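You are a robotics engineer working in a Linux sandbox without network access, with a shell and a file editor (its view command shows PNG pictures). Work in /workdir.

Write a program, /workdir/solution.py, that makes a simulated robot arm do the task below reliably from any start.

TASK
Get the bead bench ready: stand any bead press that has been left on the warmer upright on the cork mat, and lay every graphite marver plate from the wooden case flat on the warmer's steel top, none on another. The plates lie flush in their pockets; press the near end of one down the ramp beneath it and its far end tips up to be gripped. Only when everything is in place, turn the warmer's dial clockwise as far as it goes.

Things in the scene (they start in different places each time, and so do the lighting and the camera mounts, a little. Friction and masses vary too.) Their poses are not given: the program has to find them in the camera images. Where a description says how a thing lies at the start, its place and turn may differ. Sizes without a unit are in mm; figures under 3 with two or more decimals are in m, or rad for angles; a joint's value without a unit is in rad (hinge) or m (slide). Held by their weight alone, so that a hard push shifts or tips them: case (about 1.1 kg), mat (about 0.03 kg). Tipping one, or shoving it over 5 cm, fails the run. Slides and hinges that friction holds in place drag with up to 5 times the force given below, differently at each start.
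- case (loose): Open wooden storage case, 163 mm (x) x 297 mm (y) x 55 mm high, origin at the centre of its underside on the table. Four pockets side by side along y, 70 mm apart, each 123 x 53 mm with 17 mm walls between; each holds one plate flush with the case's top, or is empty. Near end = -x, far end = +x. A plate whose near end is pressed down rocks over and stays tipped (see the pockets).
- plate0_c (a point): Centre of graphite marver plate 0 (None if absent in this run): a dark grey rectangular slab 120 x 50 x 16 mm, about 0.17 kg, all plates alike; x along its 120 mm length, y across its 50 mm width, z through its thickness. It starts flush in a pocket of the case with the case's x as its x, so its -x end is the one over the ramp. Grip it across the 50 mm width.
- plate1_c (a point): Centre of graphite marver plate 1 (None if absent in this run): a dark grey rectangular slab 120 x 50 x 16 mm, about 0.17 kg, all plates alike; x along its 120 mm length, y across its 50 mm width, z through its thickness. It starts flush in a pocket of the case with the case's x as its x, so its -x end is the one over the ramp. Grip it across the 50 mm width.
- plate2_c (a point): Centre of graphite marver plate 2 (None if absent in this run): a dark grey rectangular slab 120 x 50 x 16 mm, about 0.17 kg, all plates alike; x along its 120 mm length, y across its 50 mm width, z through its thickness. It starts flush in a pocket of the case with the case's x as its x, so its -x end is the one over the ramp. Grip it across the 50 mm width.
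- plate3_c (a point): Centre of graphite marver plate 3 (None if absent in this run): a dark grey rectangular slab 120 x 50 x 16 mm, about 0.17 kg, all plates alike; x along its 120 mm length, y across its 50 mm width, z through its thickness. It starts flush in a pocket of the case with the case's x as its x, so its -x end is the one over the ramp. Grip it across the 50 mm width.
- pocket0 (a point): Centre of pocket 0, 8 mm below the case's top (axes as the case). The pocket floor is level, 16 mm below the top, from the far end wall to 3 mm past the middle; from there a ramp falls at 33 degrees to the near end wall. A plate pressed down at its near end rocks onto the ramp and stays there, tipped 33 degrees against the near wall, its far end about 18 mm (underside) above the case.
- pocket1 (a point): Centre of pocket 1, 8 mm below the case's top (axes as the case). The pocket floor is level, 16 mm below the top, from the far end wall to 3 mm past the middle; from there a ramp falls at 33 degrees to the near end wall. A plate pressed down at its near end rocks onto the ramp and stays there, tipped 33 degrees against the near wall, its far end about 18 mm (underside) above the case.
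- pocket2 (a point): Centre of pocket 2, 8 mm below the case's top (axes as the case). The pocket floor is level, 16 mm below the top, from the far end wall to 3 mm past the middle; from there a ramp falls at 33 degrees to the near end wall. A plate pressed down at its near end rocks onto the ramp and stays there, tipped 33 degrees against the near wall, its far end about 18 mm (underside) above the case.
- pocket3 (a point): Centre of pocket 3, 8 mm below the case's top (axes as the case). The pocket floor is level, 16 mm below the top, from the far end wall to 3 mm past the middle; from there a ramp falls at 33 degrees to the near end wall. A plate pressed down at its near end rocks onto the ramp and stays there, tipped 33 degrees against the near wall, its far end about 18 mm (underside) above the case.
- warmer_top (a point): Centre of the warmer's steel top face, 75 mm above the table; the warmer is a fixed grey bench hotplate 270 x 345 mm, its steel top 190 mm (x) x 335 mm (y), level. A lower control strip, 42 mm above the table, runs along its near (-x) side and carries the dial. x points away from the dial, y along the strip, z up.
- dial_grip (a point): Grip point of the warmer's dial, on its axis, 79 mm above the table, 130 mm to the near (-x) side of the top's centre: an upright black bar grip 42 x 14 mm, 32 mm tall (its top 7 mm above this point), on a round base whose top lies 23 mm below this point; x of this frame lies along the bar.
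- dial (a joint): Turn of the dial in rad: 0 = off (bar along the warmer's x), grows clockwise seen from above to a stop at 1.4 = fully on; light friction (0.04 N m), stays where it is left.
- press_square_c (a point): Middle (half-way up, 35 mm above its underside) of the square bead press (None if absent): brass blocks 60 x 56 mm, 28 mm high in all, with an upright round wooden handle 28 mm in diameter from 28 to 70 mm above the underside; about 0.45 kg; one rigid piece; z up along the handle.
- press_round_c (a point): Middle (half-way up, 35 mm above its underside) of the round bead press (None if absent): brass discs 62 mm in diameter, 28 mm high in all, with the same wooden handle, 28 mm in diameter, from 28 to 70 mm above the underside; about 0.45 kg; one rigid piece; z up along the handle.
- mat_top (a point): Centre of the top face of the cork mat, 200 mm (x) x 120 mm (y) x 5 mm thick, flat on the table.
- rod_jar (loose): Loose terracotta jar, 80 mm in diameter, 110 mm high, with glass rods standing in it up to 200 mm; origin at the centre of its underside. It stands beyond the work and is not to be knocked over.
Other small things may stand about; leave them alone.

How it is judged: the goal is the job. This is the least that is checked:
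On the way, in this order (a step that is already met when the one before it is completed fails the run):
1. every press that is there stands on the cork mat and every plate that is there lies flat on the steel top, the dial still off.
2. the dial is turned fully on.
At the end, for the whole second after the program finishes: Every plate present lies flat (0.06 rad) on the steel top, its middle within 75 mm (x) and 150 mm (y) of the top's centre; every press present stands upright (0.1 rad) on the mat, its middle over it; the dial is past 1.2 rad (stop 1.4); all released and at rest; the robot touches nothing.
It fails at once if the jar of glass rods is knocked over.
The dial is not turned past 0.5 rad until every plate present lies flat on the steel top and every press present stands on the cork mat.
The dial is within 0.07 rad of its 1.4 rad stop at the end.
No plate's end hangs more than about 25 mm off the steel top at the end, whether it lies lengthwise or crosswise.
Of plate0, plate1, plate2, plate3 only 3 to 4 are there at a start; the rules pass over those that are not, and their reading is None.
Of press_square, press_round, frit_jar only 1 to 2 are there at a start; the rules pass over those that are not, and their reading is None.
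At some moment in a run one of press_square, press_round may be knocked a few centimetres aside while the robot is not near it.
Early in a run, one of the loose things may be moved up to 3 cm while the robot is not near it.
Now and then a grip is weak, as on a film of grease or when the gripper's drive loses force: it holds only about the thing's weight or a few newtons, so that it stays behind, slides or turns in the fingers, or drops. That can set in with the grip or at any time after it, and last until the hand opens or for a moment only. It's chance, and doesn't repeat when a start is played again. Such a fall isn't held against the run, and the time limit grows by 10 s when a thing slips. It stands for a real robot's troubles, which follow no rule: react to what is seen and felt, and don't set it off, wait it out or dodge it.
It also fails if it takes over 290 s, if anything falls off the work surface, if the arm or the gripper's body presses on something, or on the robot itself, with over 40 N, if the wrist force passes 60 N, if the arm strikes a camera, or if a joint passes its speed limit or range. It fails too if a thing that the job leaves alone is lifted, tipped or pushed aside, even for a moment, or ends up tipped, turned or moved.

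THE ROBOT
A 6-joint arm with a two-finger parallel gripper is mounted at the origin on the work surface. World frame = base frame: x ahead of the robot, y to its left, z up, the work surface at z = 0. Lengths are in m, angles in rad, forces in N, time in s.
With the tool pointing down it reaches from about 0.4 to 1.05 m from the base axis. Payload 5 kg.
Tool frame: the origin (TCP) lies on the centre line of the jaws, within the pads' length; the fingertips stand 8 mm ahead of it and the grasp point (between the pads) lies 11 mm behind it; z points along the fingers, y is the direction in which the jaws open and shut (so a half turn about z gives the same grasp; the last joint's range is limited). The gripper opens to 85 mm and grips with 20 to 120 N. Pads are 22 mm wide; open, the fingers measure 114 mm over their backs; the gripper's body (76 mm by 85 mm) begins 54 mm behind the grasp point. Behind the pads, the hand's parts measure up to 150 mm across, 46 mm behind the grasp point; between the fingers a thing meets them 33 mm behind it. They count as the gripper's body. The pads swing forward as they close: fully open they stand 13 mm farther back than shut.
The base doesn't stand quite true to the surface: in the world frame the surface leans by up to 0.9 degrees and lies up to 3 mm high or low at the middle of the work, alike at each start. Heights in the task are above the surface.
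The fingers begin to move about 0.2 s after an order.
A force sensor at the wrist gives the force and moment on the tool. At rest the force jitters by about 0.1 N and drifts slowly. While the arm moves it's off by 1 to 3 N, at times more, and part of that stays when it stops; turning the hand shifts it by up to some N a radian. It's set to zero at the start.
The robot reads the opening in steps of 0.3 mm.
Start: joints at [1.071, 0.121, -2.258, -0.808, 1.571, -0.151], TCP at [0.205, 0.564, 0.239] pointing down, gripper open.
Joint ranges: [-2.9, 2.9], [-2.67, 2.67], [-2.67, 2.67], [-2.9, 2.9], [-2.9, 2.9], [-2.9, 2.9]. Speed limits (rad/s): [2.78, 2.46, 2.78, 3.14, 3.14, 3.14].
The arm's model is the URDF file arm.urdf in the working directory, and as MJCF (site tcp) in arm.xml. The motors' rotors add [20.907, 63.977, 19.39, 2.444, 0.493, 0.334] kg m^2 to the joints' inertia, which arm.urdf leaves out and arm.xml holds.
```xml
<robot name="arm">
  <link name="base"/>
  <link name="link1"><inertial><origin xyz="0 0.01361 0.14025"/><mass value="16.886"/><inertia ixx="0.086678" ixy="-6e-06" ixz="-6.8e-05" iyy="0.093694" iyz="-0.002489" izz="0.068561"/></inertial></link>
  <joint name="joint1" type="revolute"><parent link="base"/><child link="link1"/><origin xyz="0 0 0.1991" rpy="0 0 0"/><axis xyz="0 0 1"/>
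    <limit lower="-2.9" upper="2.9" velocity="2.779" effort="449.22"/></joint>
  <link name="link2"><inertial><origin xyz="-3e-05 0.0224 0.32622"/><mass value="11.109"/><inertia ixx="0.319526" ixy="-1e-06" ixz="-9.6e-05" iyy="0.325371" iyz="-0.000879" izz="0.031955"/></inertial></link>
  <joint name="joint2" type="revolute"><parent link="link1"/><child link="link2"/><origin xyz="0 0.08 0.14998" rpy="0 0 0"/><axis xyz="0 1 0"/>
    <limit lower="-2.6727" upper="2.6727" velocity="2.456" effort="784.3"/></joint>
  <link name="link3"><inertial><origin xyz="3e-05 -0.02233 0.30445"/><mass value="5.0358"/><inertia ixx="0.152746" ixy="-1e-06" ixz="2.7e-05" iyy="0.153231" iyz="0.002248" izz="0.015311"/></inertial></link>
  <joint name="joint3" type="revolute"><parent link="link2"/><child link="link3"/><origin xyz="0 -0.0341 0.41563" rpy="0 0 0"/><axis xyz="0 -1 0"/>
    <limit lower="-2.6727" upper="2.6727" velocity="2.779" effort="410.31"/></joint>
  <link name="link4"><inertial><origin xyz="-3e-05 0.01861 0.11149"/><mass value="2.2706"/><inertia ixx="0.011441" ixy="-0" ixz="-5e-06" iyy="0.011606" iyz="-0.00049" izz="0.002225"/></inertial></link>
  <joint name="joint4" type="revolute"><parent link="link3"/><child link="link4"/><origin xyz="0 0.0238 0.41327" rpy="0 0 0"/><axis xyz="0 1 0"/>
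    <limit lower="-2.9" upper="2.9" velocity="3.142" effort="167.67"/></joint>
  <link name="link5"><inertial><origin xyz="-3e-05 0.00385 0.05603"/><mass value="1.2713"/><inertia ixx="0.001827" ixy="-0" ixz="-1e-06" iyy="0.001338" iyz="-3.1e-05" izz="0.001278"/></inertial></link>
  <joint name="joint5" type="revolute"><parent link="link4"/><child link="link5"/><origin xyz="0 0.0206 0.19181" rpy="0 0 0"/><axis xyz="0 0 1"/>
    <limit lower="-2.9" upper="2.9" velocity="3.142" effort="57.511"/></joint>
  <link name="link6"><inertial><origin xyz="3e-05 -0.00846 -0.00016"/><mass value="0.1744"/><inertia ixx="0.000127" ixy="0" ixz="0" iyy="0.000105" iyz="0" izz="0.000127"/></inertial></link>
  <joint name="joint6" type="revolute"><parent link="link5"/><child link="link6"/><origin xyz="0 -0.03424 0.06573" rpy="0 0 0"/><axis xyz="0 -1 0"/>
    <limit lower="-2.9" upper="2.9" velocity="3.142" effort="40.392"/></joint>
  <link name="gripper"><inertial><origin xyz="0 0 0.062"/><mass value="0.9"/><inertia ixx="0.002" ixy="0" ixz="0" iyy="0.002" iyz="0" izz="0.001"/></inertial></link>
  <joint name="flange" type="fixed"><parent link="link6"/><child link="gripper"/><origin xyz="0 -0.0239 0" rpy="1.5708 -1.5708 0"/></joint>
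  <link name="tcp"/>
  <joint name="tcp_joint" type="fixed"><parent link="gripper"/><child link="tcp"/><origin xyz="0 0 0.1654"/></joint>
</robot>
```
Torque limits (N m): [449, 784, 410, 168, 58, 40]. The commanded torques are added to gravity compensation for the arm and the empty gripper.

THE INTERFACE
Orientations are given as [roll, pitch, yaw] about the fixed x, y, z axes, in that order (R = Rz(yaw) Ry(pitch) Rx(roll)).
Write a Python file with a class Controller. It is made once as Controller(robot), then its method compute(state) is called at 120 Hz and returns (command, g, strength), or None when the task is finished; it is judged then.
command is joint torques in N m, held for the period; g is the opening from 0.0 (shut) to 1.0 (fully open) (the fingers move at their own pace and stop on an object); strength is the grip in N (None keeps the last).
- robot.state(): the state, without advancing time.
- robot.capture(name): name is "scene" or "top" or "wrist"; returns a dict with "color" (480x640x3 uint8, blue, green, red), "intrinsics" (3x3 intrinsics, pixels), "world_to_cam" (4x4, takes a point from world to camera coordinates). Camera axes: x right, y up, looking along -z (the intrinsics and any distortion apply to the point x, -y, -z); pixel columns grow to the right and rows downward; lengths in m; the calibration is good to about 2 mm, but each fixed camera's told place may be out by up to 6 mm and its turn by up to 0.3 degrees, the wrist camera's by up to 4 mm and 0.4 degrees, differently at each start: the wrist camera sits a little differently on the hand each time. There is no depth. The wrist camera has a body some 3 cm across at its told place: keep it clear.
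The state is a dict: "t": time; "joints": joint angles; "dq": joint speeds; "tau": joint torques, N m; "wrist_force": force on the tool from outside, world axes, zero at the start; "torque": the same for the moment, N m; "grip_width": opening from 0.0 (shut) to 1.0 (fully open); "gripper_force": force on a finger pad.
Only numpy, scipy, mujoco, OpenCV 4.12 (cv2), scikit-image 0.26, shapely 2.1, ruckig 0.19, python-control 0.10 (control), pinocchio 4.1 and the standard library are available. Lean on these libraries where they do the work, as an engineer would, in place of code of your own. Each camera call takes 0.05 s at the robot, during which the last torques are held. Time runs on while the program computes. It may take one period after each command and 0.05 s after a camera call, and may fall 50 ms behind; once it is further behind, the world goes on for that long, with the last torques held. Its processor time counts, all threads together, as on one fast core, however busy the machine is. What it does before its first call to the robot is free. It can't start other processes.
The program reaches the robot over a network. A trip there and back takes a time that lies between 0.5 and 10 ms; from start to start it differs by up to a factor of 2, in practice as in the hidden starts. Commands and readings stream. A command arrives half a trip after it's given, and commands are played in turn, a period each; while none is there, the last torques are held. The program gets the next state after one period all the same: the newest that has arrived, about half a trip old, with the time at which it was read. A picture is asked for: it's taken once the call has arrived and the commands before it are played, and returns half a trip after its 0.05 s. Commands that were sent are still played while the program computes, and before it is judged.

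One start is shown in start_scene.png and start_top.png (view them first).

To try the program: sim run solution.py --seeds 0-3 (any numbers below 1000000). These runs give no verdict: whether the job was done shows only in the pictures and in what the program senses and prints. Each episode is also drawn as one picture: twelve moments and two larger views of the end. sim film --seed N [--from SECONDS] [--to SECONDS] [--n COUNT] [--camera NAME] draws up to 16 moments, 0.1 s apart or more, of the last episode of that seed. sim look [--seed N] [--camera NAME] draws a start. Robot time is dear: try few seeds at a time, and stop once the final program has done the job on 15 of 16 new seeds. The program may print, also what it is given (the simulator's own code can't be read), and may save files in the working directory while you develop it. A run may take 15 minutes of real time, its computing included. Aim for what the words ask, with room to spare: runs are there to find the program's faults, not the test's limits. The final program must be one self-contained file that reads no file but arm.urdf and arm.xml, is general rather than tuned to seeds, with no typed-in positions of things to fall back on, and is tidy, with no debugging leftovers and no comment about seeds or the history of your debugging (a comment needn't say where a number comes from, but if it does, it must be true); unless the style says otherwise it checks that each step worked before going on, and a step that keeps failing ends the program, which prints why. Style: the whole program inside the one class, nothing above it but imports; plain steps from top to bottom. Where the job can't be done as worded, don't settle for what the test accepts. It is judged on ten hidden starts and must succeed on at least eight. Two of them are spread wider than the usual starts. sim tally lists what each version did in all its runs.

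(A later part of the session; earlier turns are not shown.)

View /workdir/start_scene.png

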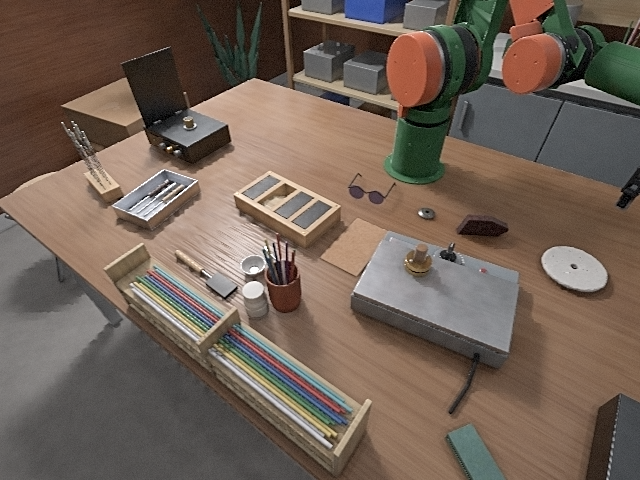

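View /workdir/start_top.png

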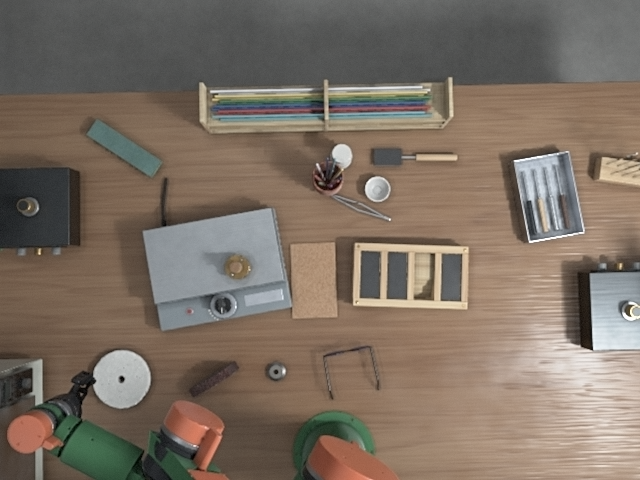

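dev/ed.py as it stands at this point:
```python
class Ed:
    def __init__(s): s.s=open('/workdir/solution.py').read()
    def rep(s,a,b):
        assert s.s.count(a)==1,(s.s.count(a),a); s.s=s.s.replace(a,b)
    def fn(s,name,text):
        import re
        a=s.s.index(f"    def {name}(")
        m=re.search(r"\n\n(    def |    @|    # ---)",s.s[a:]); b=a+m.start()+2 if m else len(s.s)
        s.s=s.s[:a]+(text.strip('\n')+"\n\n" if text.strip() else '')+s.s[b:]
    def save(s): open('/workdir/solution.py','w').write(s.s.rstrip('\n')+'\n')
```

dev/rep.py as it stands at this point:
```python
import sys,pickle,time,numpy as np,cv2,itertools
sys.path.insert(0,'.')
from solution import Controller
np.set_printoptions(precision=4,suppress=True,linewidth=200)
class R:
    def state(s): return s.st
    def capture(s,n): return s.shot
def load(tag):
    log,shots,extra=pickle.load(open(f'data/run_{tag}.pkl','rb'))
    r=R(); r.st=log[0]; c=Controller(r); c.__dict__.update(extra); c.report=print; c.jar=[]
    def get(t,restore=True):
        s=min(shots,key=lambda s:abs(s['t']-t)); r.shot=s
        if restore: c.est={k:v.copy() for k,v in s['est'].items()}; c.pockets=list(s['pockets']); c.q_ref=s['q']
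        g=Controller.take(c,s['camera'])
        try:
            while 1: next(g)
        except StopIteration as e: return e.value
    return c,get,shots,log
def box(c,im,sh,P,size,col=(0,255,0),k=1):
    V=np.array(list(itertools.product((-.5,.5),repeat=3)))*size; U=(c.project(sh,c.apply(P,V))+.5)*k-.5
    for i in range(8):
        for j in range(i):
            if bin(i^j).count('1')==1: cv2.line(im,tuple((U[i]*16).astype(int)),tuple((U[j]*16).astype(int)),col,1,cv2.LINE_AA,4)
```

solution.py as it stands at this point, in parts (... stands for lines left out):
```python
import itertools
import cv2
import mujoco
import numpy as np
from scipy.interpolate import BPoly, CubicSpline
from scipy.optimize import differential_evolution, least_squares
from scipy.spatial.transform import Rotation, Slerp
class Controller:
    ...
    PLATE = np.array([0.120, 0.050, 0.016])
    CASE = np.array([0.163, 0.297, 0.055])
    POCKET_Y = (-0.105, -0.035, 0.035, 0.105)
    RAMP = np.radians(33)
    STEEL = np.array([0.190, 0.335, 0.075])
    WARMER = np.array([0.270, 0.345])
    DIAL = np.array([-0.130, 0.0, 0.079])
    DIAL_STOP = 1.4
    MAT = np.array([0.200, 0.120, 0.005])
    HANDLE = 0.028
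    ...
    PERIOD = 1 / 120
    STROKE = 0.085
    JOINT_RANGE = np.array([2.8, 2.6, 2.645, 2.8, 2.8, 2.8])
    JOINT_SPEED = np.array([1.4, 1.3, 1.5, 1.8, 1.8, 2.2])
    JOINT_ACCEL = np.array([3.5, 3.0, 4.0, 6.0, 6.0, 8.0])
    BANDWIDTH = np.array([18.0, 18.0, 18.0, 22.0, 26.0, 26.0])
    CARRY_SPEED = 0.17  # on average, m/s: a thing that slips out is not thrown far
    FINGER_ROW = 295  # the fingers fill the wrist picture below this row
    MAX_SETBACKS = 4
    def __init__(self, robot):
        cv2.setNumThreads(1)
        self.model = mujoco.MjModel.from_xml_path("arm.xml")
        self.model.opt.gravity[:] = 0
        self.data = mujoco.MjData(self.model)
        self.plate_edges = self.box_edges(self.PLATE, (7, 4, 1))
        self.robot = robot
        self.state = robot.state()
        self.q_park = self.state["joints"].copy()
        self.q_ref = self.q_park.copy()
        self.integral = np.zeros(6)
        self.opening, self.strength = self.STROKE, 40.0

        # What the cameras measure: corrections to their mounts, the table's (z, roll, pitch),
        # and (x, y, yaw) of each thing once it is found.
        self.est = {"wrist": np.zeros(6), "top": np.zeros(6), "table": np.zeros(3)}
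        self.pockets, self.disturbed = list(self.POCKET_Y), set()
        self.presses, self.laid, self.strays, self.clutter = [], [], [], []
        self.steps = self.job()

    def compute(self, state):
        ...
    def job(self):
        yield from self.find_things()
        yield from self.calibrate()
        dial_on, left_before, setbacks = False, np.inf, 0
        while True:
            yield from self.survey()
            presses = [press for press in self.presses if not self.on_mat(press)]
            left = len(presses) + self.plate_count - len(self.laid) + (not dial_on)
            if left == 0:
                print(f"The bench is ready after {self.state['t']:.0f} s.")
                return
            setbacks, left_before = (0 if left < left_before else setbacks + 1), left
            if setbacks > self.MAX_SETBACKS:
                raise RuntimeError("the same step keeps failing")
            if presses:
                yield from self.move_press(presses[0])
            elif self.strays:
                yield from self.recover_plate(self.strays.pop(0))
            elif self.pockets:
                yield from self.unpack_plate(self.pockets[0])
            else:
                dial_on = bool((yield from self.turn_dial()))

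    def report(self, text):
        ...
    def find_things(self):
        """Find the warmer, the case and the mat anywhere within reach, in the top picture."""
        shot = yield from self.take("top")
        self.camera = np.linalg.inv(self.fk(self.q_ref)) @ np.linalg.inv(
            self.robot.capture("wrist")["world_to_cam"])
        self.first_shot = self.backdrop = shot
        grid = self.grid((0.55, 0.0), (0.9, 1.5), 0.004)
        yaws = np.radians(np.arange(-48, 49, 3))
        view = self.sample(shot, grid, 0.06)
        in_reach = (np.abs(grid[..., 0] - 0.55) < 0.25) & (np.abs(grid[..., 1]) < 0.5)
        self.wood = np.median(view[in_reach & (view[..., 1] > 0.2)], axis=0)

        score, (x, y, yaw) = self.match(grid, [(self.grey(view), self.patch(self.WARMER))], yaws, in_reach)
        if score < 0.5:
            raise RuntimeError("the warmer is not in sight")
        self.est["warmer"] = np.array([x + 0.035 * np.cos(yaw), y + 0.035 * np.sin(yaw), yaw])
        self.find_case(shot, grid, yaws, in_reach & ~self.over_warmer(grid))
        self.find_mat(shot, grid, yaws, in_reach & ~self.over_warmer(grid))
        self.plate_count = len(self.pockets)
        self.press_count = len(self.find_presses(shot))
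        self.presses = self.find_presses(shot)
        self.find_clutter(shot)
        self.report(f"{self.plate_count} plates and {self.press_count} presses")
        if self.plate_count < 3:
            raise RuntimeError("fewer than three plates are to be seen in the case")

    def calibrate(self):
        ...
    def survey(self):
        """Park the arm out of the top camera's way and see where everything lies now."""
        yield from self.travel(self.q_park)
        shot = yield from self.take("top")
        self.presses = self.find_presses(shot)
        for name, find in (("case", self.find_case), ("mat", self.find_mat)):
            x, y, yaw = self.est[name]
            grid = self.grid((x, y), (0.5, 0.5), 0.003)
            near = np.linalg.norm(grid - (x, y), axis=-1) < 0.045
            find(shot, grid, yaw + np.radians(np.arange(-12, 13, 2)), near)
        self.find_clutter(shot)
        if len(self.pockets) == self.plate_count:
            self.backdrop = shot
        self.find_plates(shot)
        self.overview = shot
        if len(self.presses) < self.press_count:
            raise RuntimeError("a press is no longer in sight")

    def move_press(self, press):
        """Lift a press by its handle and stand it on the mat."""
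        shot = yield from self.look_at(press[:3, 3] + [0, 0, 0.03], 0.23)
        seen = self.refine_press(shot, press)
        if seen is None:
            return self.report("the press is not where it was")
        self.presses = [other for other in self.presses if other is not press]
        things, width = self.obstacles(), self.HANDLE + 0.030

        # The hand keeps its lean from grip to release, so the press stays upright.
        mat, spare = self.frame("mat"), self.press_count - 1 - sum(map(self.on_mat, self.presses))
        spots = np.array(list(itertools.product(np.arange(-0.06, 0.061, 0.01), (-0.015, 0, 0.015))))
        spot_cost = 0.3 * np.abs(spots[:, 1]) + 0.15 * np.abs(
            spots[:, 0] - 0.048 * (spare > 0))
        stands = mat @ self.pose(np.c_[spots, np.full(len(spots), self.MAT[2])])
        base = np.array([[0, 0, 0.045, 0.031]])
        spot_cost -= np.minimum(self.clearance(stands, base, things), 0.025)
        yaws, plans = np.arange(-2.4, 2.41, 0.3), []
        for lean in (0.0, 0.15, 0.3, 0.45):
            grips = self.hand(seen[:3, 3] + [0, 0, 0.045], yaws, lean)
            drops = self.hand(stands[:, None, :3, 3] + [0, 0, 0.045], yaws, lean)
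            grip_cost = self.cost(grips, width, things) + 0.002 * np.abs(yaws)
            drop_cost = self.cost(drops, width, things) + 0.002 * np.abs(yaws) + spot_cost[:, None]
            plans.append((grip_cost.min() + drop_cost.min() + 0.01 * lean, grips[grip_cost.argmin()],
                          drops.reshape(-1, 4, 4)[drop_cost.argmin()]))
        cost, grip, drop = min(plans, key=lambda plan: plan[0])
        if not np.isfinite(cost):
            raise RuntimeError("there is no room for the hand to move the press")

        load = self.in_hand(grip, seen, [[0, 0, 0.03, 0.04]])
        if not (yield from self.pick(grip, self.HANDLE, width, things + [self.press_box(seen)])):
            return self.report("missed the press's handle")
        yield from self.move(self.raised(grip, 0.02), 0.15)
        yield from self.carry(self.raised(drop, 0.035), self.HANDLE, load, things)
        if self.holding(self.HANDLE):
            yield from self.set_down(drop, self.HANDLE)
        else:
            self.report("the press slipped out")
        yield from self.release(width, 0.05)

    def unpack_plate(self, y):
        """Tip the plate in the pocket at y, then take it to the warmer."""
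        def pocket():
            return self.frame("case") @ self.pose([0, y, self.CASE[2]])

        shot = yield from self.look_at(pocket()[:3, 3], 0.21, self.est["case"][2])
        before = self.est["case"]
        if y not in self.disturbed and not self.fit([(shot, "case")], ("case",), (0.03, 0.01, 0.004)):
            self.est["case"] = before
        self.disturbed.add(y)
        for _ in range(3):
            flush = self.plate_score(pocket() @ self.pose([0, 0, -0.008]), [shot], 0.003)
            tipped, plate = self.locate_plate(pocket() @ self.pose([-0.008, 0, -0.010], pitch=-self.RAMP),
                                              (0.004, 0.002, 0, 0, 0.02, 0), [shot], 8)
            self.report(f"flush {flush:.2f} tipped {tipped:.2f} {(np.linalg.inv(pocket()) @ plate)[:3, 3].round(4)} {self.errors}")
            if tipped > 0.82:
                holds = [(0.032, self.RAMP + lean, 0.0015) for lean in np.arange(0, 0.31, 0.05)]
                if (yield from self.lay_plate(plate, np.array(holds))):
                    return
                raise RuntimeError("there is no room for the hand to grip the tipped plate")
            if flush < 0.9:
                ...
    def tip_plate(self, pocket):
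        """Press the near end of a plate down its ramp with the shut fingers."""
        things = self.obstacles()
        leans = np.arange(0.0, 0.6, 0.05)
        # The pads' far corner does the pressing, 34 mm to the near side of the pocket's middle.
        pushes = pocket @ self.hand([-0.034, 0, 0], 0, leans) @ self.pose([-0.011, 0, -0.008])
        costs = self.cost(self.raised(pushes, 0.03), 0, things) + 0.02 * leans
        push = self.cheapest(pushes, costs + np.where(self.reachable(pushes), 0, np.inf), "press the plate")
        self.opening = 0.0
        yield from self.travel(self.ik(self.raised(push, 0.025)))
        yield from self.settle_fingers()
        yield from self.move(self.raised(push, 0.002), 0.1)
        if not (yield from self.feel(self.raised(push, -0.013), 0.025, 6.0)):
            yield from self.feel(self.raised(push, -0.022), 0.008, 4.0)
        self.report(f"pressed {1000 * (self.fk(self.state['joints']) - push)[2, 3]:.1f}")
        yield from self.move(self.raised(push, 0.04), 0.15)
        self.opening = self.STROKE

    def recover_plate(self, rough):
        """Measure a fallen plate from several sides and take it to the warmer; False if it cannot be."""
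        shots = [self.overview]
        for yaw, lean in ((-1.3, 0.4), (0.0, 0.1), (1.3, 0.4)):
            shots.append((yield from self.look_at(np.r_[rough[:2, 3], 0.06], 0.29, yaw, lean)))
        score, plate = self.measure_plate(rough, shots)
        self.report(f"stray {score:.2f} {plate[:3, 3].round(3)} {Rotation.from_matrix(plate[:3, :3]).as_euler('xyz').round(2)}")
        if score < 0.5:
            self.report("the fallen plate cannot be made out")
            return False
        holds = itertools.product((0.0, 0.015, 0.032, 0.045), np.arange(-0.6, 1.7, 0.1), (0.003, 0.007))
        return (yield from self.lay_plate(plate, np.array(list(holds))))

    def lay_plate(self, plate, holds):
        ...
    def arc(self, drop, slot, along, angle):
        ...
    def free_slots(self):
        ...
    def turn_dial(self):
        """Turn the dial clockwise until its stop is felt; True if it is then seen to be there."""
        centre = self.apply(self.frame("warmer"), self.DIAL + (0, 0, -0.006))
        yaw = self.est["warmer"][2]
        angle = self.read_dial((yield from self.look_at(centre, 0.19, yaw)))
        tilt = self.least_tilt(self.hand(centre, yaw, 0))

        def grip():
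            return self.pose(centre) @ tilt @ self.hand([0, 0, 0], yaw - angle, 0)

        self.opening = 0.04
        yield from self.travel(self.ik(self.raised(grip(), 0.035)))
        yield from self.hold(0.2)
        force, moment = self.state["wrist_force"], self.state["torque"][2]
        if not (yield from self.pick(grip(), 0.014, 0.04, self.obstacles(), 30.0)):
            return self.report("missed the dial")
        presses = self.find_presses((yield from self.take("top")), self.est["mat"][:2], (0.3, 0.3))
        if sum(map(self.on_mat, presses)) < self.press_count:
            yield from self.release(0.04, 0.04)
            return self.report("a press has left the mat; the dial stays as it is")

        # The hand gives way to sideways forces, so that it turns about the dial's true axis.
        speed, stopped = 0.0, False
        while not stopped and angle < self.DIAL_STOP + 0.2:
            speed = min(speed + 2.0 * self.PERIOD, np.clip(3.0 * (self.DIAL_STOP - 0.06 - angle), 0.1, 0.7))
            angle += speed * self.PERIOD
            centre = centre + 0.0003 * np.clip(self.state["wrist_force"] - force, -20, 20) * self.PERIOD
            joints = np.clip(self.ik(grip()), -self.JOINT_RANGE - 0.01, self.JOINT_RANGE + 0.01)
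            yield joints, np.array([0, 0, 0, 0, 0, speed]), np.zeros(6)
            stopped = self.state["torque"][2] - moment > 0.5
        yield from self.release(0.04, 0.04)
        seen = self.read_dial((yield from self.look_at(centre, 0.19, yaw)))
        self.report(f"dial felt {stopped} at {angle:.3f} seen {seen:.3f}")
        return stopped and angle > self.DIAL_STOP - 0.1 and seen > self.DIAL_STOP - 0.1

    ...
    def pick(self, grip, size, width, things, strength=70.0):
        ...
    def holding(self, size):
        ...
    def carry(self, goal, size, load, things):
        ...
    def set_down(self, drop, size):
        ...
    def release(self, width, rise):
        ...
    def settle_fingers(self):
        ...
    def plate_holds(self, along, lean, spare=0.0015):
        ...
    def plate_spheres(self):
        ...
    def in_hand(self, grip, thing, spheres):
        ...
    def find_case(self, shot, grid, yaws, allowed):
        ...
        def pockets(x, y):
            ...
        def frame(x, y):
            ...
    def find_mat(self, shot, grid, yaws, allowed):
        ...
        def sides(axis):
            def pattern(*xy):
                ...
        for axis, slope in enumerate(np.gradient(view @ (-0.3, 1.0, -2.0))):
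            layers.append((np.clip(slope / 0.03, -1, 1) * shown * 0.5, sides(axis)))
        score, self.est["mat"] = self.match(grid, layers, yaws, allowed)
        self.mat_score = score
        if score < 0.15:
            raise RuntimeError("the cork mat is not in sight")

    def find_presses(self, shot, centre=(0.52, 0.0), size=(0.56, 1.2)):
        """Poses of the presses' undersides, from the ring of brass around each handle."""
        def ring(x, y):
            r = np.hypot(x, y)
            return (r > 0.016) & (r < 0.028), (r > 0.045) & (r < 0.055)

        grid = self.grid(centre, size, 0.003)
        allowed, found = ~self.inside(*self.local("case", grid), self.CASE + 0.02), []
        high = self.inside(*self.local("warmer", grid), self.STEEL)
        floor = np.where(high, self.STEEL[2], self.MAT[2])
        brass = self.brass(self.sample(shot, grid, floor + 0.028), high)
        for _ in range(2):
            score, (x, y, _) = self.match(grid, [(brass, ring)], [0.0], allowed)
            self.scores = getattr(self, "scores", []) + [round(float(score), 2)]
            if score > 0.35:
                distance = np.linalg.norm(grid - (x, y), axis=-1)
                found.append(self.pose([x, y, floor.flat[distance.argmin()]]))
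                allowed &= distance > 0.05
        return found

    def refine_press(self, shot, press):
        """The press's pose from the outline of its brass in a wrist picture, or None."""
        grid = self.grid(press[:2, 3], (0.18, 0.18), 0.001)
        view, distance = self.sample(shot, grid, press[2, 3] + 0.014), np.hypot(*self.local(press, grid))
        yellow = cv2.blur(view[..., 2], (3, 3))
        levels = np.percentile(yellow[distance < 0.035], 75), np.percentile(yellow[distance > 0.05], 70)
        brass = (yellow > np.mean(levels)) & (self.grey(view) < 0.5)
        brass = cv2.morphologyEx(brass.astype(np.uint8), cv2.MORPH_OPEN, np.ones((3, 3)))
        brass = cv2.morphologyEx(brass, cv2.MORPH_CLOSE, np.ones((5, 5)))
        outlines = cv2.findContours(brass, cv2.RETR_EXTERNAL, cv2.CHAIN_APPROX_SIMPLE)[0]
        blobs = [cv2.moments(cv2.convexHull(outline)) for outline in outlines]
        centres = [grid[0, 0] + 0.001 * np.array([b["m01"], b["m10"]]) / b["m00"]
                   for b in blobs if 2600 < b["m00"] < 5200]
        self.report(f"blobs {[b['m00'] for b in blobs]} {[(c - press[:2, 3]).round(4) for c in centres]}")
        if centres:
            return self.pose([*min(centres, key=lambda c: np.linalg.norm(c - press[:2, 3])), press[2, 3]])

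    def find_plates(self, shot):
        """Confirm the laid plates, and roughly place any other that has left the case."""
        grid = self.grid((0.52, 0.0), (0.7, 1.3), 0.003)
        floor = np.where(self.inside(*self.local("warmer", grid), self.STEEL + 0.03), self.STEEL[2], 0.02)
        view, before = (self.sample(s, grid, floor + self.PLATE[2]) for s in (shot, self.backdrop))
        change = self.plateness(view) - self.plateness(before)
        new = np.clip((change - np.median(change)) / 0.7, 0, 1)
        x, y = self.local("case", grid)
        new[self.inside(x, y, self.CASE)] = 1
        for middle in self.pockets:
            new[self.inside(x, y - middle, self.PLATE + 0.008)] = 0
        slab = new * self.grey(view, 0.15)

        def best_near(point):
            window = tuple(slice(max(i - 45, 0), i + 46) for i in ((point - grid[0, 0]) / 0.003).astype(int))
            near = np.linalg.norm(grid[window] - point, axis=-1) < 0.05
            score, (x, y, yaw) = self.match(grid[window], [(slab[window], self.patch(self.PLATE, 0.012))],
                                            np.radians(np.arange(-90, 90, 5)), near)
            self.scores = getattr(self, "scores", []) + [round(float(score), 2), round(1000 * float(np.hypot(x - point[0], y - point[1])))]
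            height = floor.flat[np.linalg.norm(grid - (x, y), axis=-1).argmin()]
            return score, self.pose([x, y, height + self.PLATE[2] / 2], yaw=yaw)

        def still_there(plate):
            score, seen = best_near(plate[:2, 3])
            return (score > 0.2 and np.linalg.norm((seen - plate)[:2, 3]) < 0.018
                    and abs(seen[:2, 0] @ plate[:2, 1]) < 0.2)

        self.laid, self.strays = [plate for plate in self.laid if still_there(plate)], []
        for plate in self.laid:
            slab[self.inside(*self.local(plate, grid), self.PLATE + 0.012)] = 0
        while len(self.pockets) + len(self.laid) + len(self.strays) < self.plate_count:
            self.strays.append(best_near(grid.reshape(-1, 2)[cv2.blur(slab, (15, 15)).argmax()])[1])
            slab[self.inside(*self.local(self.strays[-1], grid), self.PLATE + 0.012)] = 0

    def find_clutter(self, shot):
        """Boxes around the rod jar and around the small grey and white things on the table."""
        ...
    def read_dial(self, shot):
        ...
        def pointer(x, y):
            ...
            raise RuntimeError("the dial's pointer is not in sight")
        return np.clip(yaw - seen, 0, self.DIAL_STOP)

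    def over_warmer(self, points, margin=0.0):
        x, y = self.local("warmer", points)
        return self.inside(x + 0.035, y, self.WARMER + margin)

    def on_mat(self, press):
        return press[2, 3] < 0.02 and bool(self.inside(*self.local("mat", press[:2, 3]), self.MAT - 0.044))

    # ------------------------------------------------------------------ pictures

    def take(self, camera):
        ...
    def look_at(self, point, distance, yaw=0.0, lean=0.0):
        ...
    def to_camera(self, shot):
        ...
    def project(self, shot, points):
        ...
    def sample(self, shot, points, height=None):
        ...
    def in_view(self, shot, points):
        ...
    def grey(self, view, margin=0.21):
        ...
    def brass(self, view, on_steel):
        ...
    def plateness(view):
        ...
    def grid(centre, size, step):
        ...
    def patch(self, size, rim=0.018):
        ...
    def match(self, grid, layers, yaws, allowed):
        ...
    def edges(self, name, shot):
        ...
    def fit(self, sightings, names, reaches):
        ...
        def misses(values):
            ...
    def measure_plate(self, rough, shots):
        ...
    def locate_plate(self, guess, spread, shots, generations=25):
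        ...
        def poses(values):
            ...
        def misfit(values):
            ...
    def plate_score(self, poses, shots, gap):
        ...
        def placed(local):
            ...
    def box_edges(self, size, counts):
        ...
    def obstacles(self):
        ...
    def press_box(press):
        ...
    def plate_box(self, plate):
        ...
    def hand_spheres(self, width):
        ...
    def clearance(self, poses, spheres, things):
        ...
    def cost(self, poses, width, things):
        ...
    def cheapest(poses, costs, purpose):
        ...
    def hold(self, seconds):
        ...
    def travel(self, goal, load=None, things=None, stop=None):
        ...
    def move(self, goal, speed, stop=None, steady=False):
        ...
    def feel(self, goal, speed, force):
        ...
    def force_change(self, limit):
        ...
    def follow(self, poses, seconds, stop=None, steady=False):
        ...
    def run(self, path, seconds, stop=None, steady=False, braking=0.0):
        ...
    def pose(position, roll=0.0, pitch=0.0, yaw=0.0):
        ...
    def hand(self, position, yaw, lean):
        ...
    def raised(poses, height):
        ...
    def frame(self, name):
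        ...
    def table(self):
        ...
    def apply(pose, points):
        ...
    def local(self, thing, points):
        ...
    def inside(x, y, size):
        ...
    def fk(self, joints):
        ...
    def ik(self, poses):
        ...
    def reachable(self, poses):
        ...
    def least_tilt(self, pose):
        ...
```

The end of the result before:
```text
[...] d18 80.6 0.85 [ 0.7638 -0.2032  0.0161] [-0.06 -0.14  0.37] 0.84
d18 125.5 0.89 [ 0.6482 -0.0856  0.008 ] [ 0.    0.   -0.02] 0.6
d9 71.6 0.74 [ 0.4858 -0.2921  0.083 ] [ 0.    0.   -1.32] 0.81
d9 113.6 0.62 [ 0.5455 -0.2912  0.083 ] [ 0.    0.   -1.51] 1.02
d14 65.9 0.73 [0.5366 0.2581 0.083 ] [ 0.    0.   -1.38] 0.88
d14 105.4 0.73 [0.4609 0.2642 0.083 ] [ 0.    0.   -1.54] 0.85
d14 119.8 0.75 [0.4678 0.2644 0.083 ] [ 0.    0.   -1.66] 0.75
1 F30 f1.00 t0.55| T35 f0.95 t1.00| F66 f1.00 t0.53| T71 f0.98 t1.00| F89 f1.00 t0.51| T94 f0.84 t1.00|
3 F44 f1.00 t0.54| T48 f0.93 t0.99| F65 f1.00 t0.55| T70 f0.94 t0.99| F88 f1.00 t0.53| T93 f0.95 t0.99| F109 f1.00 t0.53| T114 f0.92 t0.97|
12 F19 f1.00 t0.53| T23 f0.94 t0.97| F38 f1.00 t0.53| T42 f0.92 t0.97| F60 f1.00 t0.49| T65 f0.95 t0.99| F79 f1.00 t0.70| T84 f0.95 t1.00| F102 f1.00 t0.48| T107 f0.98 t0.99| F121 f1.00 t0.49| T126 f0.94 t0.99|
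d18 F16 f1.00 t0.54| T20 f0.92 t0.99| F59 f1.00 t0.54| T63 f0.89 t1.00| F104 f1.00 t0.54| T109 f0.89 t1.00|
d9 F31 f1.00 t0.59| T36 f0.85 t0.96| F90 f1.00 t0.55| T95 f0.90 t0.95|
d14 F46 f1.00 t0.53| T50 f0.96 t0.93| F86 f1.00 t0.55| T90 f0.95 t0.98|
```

```bash
cd /workdir; cp data/run_6.pkl data/run_d6.pkl; cat > /tmp/e.py <<'E'
import sys; sys.path.insert(0,'dev')
from ed import Ed
e=Ed()
e.rep("self.presses, self.laid, self.strays, self.clutter = [], [], [], []","self.presses, self.stood, self.laid, self.strays, self.clutter = [], [], [], [], []")
e.rep("if not self.on_mat(press)]","if not self.standing(press)]")
e.rep("if sum(map(self.on_mat, presses)) < self.press_count:","if sum(map(self.standing, presses)) < self.press_count:")
e.rep("self.find_presses((yield from self.take(\"top\")), self.est[\"mat\"][:2], (0.3, 0.3))","self.find_presses((yield from self.take(\"top\")), self.press_count, 0.25,\n                                    self.est[\"mat\"][:2], (0.3, 0.3))")
e.rep('''        self.press_count = len(self.find_presses(shot))
        self.presses = self.find_presses(shot)
''','''        self.presses = self.find_presses(shot, 2, 0.5)
        self.press_count = len(self.presses)
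''')
e.rep("        self.presses = self.find_presses(shot)\n","        self.presses = self.find_presses(shot, self.press_count, 0.25)\n")
e.rep("def find_presses(self, shot, centre=","def find_presses(self, shot, count, least, centre=")
e.rep("        for _ in range(2):\n            score, (x, y, _)","        for _ in range(count):\n            score, (x, y, _)")
e.rep("if score > 0.35:","if score > least:")
e.rep("    def on_mat(self, press):",'''    def standing(self, press):
        """True for a press on the mat at a spot where it is known to have stood upright."""
        return self.on_mat(press) and any(np.linalg.norm(press[:2, 3] - spot) < 0.012 for spot in self.stood)

    def on_mat(self, press):''')
e.fn('refine_press','''
    def refine_press(self, shot, press):
        """A press's pose, upright or on its side, from its brass in a wrist picture; None if unseen."""
        floor, grid = press[2, 3], self.grid(press[:2, 3], (0.18, 0.18), 0.001)
        view, distance = self.sample(shot, grid, floor + 0.014), np.hypot(*self.local(press, grid))
        yellow = cv2.blur(view[..., 2], (3, 3))
        levels = np.percentile(yellow[distance < 0.035], 80), np.percentile(yellow[distance > 0.05], 70)
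        brass = (yellow > np.mean(levels)) & (self.grey(view) < 0.5) & ~self.inside(*self.local("case", grid), self.CASE)
        brass = cv2.morphologyEx(brass.astype(np.uint8), cv2.MORPH_OPEN, np.ones((3, 3)))
        brass = cv2.morphologyEx(brass, cv2.MORPH_CLOSE, np.ones((7, 7)))
        blobs = []
        for outline in cv2.findContours(brass, cv2.RETR_EXTERNAL, cv2.CHAIN_APPROX_SIMPLE)[0]:
            hull = cv2.convexHull(outline[:, 0, ::-1].copy())
            area = cv2.moments(hull)
            if 1300 < area["m00"] < 5500:
                blobs.append((grid[0, 0] + 0.001 * np.array([area["m10"], area["m01"]]) / area["m00"], hull))
        if not blobs:
            return None
        centre, hull = min(blobs, key=lambda blob: np.linalg.norm(blob[0] - press[:2, 3]))
        _, size, angle = cv2.minAreaRect(hull)
        self.report(f"blob {np.round(size)} {(centre - press[:2, 3]).round(4)}")
        if min(size) > 0.75 * max(size):
            return self.pose([*centre, floor])

        # On its side, the handle sticks out along the brass's short way, where its flanks show.
        eye = np.linalg.inv(self.to_camera(shot))[:3, 3]
        middle = eye + (np.r_[centre, floor + 0.014] - eye) * (eye[2] - floor - 0.03) / (eye[2] - floor - 0.014)
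        yaw = np.radians(angle + 90 * (size[0] > size[1]))
        poses = self.pose(middle, 0, np.pi / 2, np.array([yaw, yaw + np.pi])) @ self.pose([0, 0, -0.014])
        flanks = np.array([[[0, y, z] for y in np.arange(-0.018, 0.0181, 0.001)] for z in np.arange(0.04, 0.066, 0.002)])
        steps = [np.abs(np.diff(self.sample(shot, self.apply(pose, flanks))[..., 0].mean(axis=0))) for pose in poses]
        self.report(f"flanks {[(s[:9].max().round(3), s[-9:].max().round(3)) for s in steps]}")
        return poses[np.argmax([step[:9].max() * step[-9:].max() for step in steps])]
''')
e.fn('move_press','''
    def move_press(self, press):
        """Lift a press by its handle and stand it on the mat, unless it stands there already."""
        shot = yield from self.look_at(press[:3, 3] + [0, 0, 0.03], 0.23)
        seen = self.refine_press(shot, press)
        if seen is None:
            return self.report("the press is not where it was")
        upright = seen[2, 2] > 0.5
        if upright and self.on_mat(seen) and self.on_mat(press):
            return self.stood.append(press[:2, 3])
        self.presses = [other for other in self.presses if other is not press]
        things, width = self.obstacles(), self.HANDLE + 0.030

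        # The first of two presses goes to the mat's far half; all keep near its centre line.
        first_of_two = not all(map(self.on_mat, self.presses))
        spots = np.array(list(itertools.product(np.arange(-0.06, 0.061, 0.01), (-0.015, 0, 0.015), self.MAT[2:])))
        stands = self.frame("mat") @ self.pose(spots)
        body = np.array([[0, 0, 0.04, 0.04]])
        room = self.clearance(stands, body, things[1:])
        spot_costs = (0.3 * np.abs(spots[:, 1]) + 0.15 * np.abs(spots[:, 0] - 0.048 * first_of_two)
                      + np.where(room > -0.004, -np.minimum(room, 0.015), np.inf))

        # The hand leans alike against the press at the grip and at the release, so it ends upright.
        yaws, plans = np.arange(-3.0, 3.01, 0.25), []
        grip_yaws = yaws if upright else np.array([0, np.pi])
        for lean in (0.0, 0.15, 0.3, 0.45) if upright else (-1.1, -0.9, -0.7, -0.5, 0.5, 0.7, 0.9, 1.1):
            grips = seen @ self.hand([0, 0, 0.047], grip_yaws, lean)
            drops = stands[:, None] @ self.hand([0, 0, 0.047], yaws, lean)
            costs = (self.cost(grips, width, things)[:, None, None] + self.cost(drops, width, things)
                     + spot_costs[:, None] + 0.002 * (np.abs(grip_yaws[:, None, None] - yaws) + np.abs(yaws)))
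            i, k, j = np.unravel_index(costs.argmin(), costs.shape)
            plans.append((costs.min() + 0.01 * abs(lean), grips[i], drops[k, j], stands[k]))
        cost, grip, drop, stand = min(plans, key=lambda plan: plan[0])
        if not np.isfinite(cost):
            raise RuntimeError("there is no room for the hand to move the press")

        if not (yield from self.pick(grip, self.HANDLE, width, things + [self.press_box(press)])):
            return self.report("missed the press's handle")
        yield from self.move(self.raised(grip, 0.02 if upright else 0.05), 0.1, self.force_change(25.0))
        load = np.c_[self.apply(np.linalg.inv(grip) @ seen, body[:, :3] - (0, 0, 0.01)), 0.038]
        yield from self.carry(self.raised(drop, 0.025), self.HANDLE, load, things)
        if self.holding(self.HANDLE):
            yield from self.set_down(drop, self.HANDLE)
        if not self.holding(self.HANDLE):
            self.report("the press slipped out")
        elif upright:
            self.stood.append(stand[:2, 3])
        yield from self.release(width, 0.05)
''')
e.fn('in_hand','')
e.rep("            if tipped > 0.82:","            if tipped > 0.85:")
e.rep("if flush < 0.9:","if flush < 0.95:")
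e.rep('''        yield from self.travel(self.ik(self.raised(push, 0.025)))
        yield from self.settle_fingers()
        yield from self.move(self.raised(push, 0.002), 0.1)
''','''        yield from self.travel(self.ik(self.raised(push, 0.025)))
        yield from self.settle_fingers()
''')
e.rep('''        return (yield from self.lay_plate(plate, np.array(list(holds))))
''','''        if (yield from self.lay_plate(plate, np.array(list(holds)))):
            return True
        corners = self.apply(plate, self.plate_edges[0])
        if np.allclose(plate[2, 2:], (1, self.STEEL[2] + self.PLATE[2] / 2)) and self.inside(
                *self.local("warmer", corners), self.STEEL).all():
            self.report("the plate fell flat on the steel top and stays there")
            self.laid.append(plate)
            return True
        return False
''')
e.rep('''        def still_there(plate):
            score, seen = best_near(plate[:2, 3])
            return (score > 0.2 and np.linalg.norm((seen - plate)[:2, 3]) < 0.018
                    and abs(seen[:2, 0] @ plate[:2, 1]) < 0.2)

        self.laid, self.strays = [plate for plate in self.laid if still_there(plate)], []
        for plate in self.laid:
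            slab[self.inside(*self.local(plate, grid), self.PLATE + 0.012)] = 0
''','''        expected, self.laid, self.strays = self.laid, [], []
        for plate in expected:
            score, seen = best_near(plate[:2, 3])
            if score > 0.2 and np.linalg.norm((seen - plate)[:2, 3]) < 0.016 and abs(seen[:2, 0] @ plate[:2, 1]) < 0.2:
                self.laid.append(plate)
        for plate in self.laid:
            slab[self.inside(*self.local(plate, grid), self.PLATE + 0.012)] = 0
''')
e.save()
E
python /tmp/e.py; cat > dev/v14.py <<'E'
import sys; sys.path.insert(0,'dev')
from rep import *
I=[]
for tag,t,t2 in (('d6',50.3,52.9),('d6',38,40.8),(1,48,51.3),('d9',48.5,51.9),(0,66.5,70),(3,14.2,16.4)):
    c,get,shots,log=load(tag); sh=get(t2); top=get(t,False); P=c.find_presses(top,2,.25)
    p=min(P,key=lambda p:np.linalg.norm(c.project(sh,p[:3,3])-(314,173))); Q=c.refine_press(sh,p)
    im=sh['color'].copy(); box(c,im,sh,Q@c.pose([0,0,.049]),np.array([.028,.028,.042])); I.append(im[:330])
cv2.imwrite('m.png',np.vstack([np.hstack(I[:3]),np.hstack(I[3:])]))
E
python dev/v14.py
```

View /workdir/m.png

```text
blob [35. 72.] [-0.0058  0.0117]
flanks [(np.float32(0.217), np.float32(0.148)), (np.float32(0.018), np.float32(0.033))]
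blob [60. 65.] [-0.0033  0.0024]
blob [54. 64.] [-0.0003 -0.002 ]
blob [64. 64.] [-0.0024  0.003 ]
blob [67. 67.] [-0.001  -0.0047]
blob [63. 59.] [ 0.0003 -0.001 ]
```

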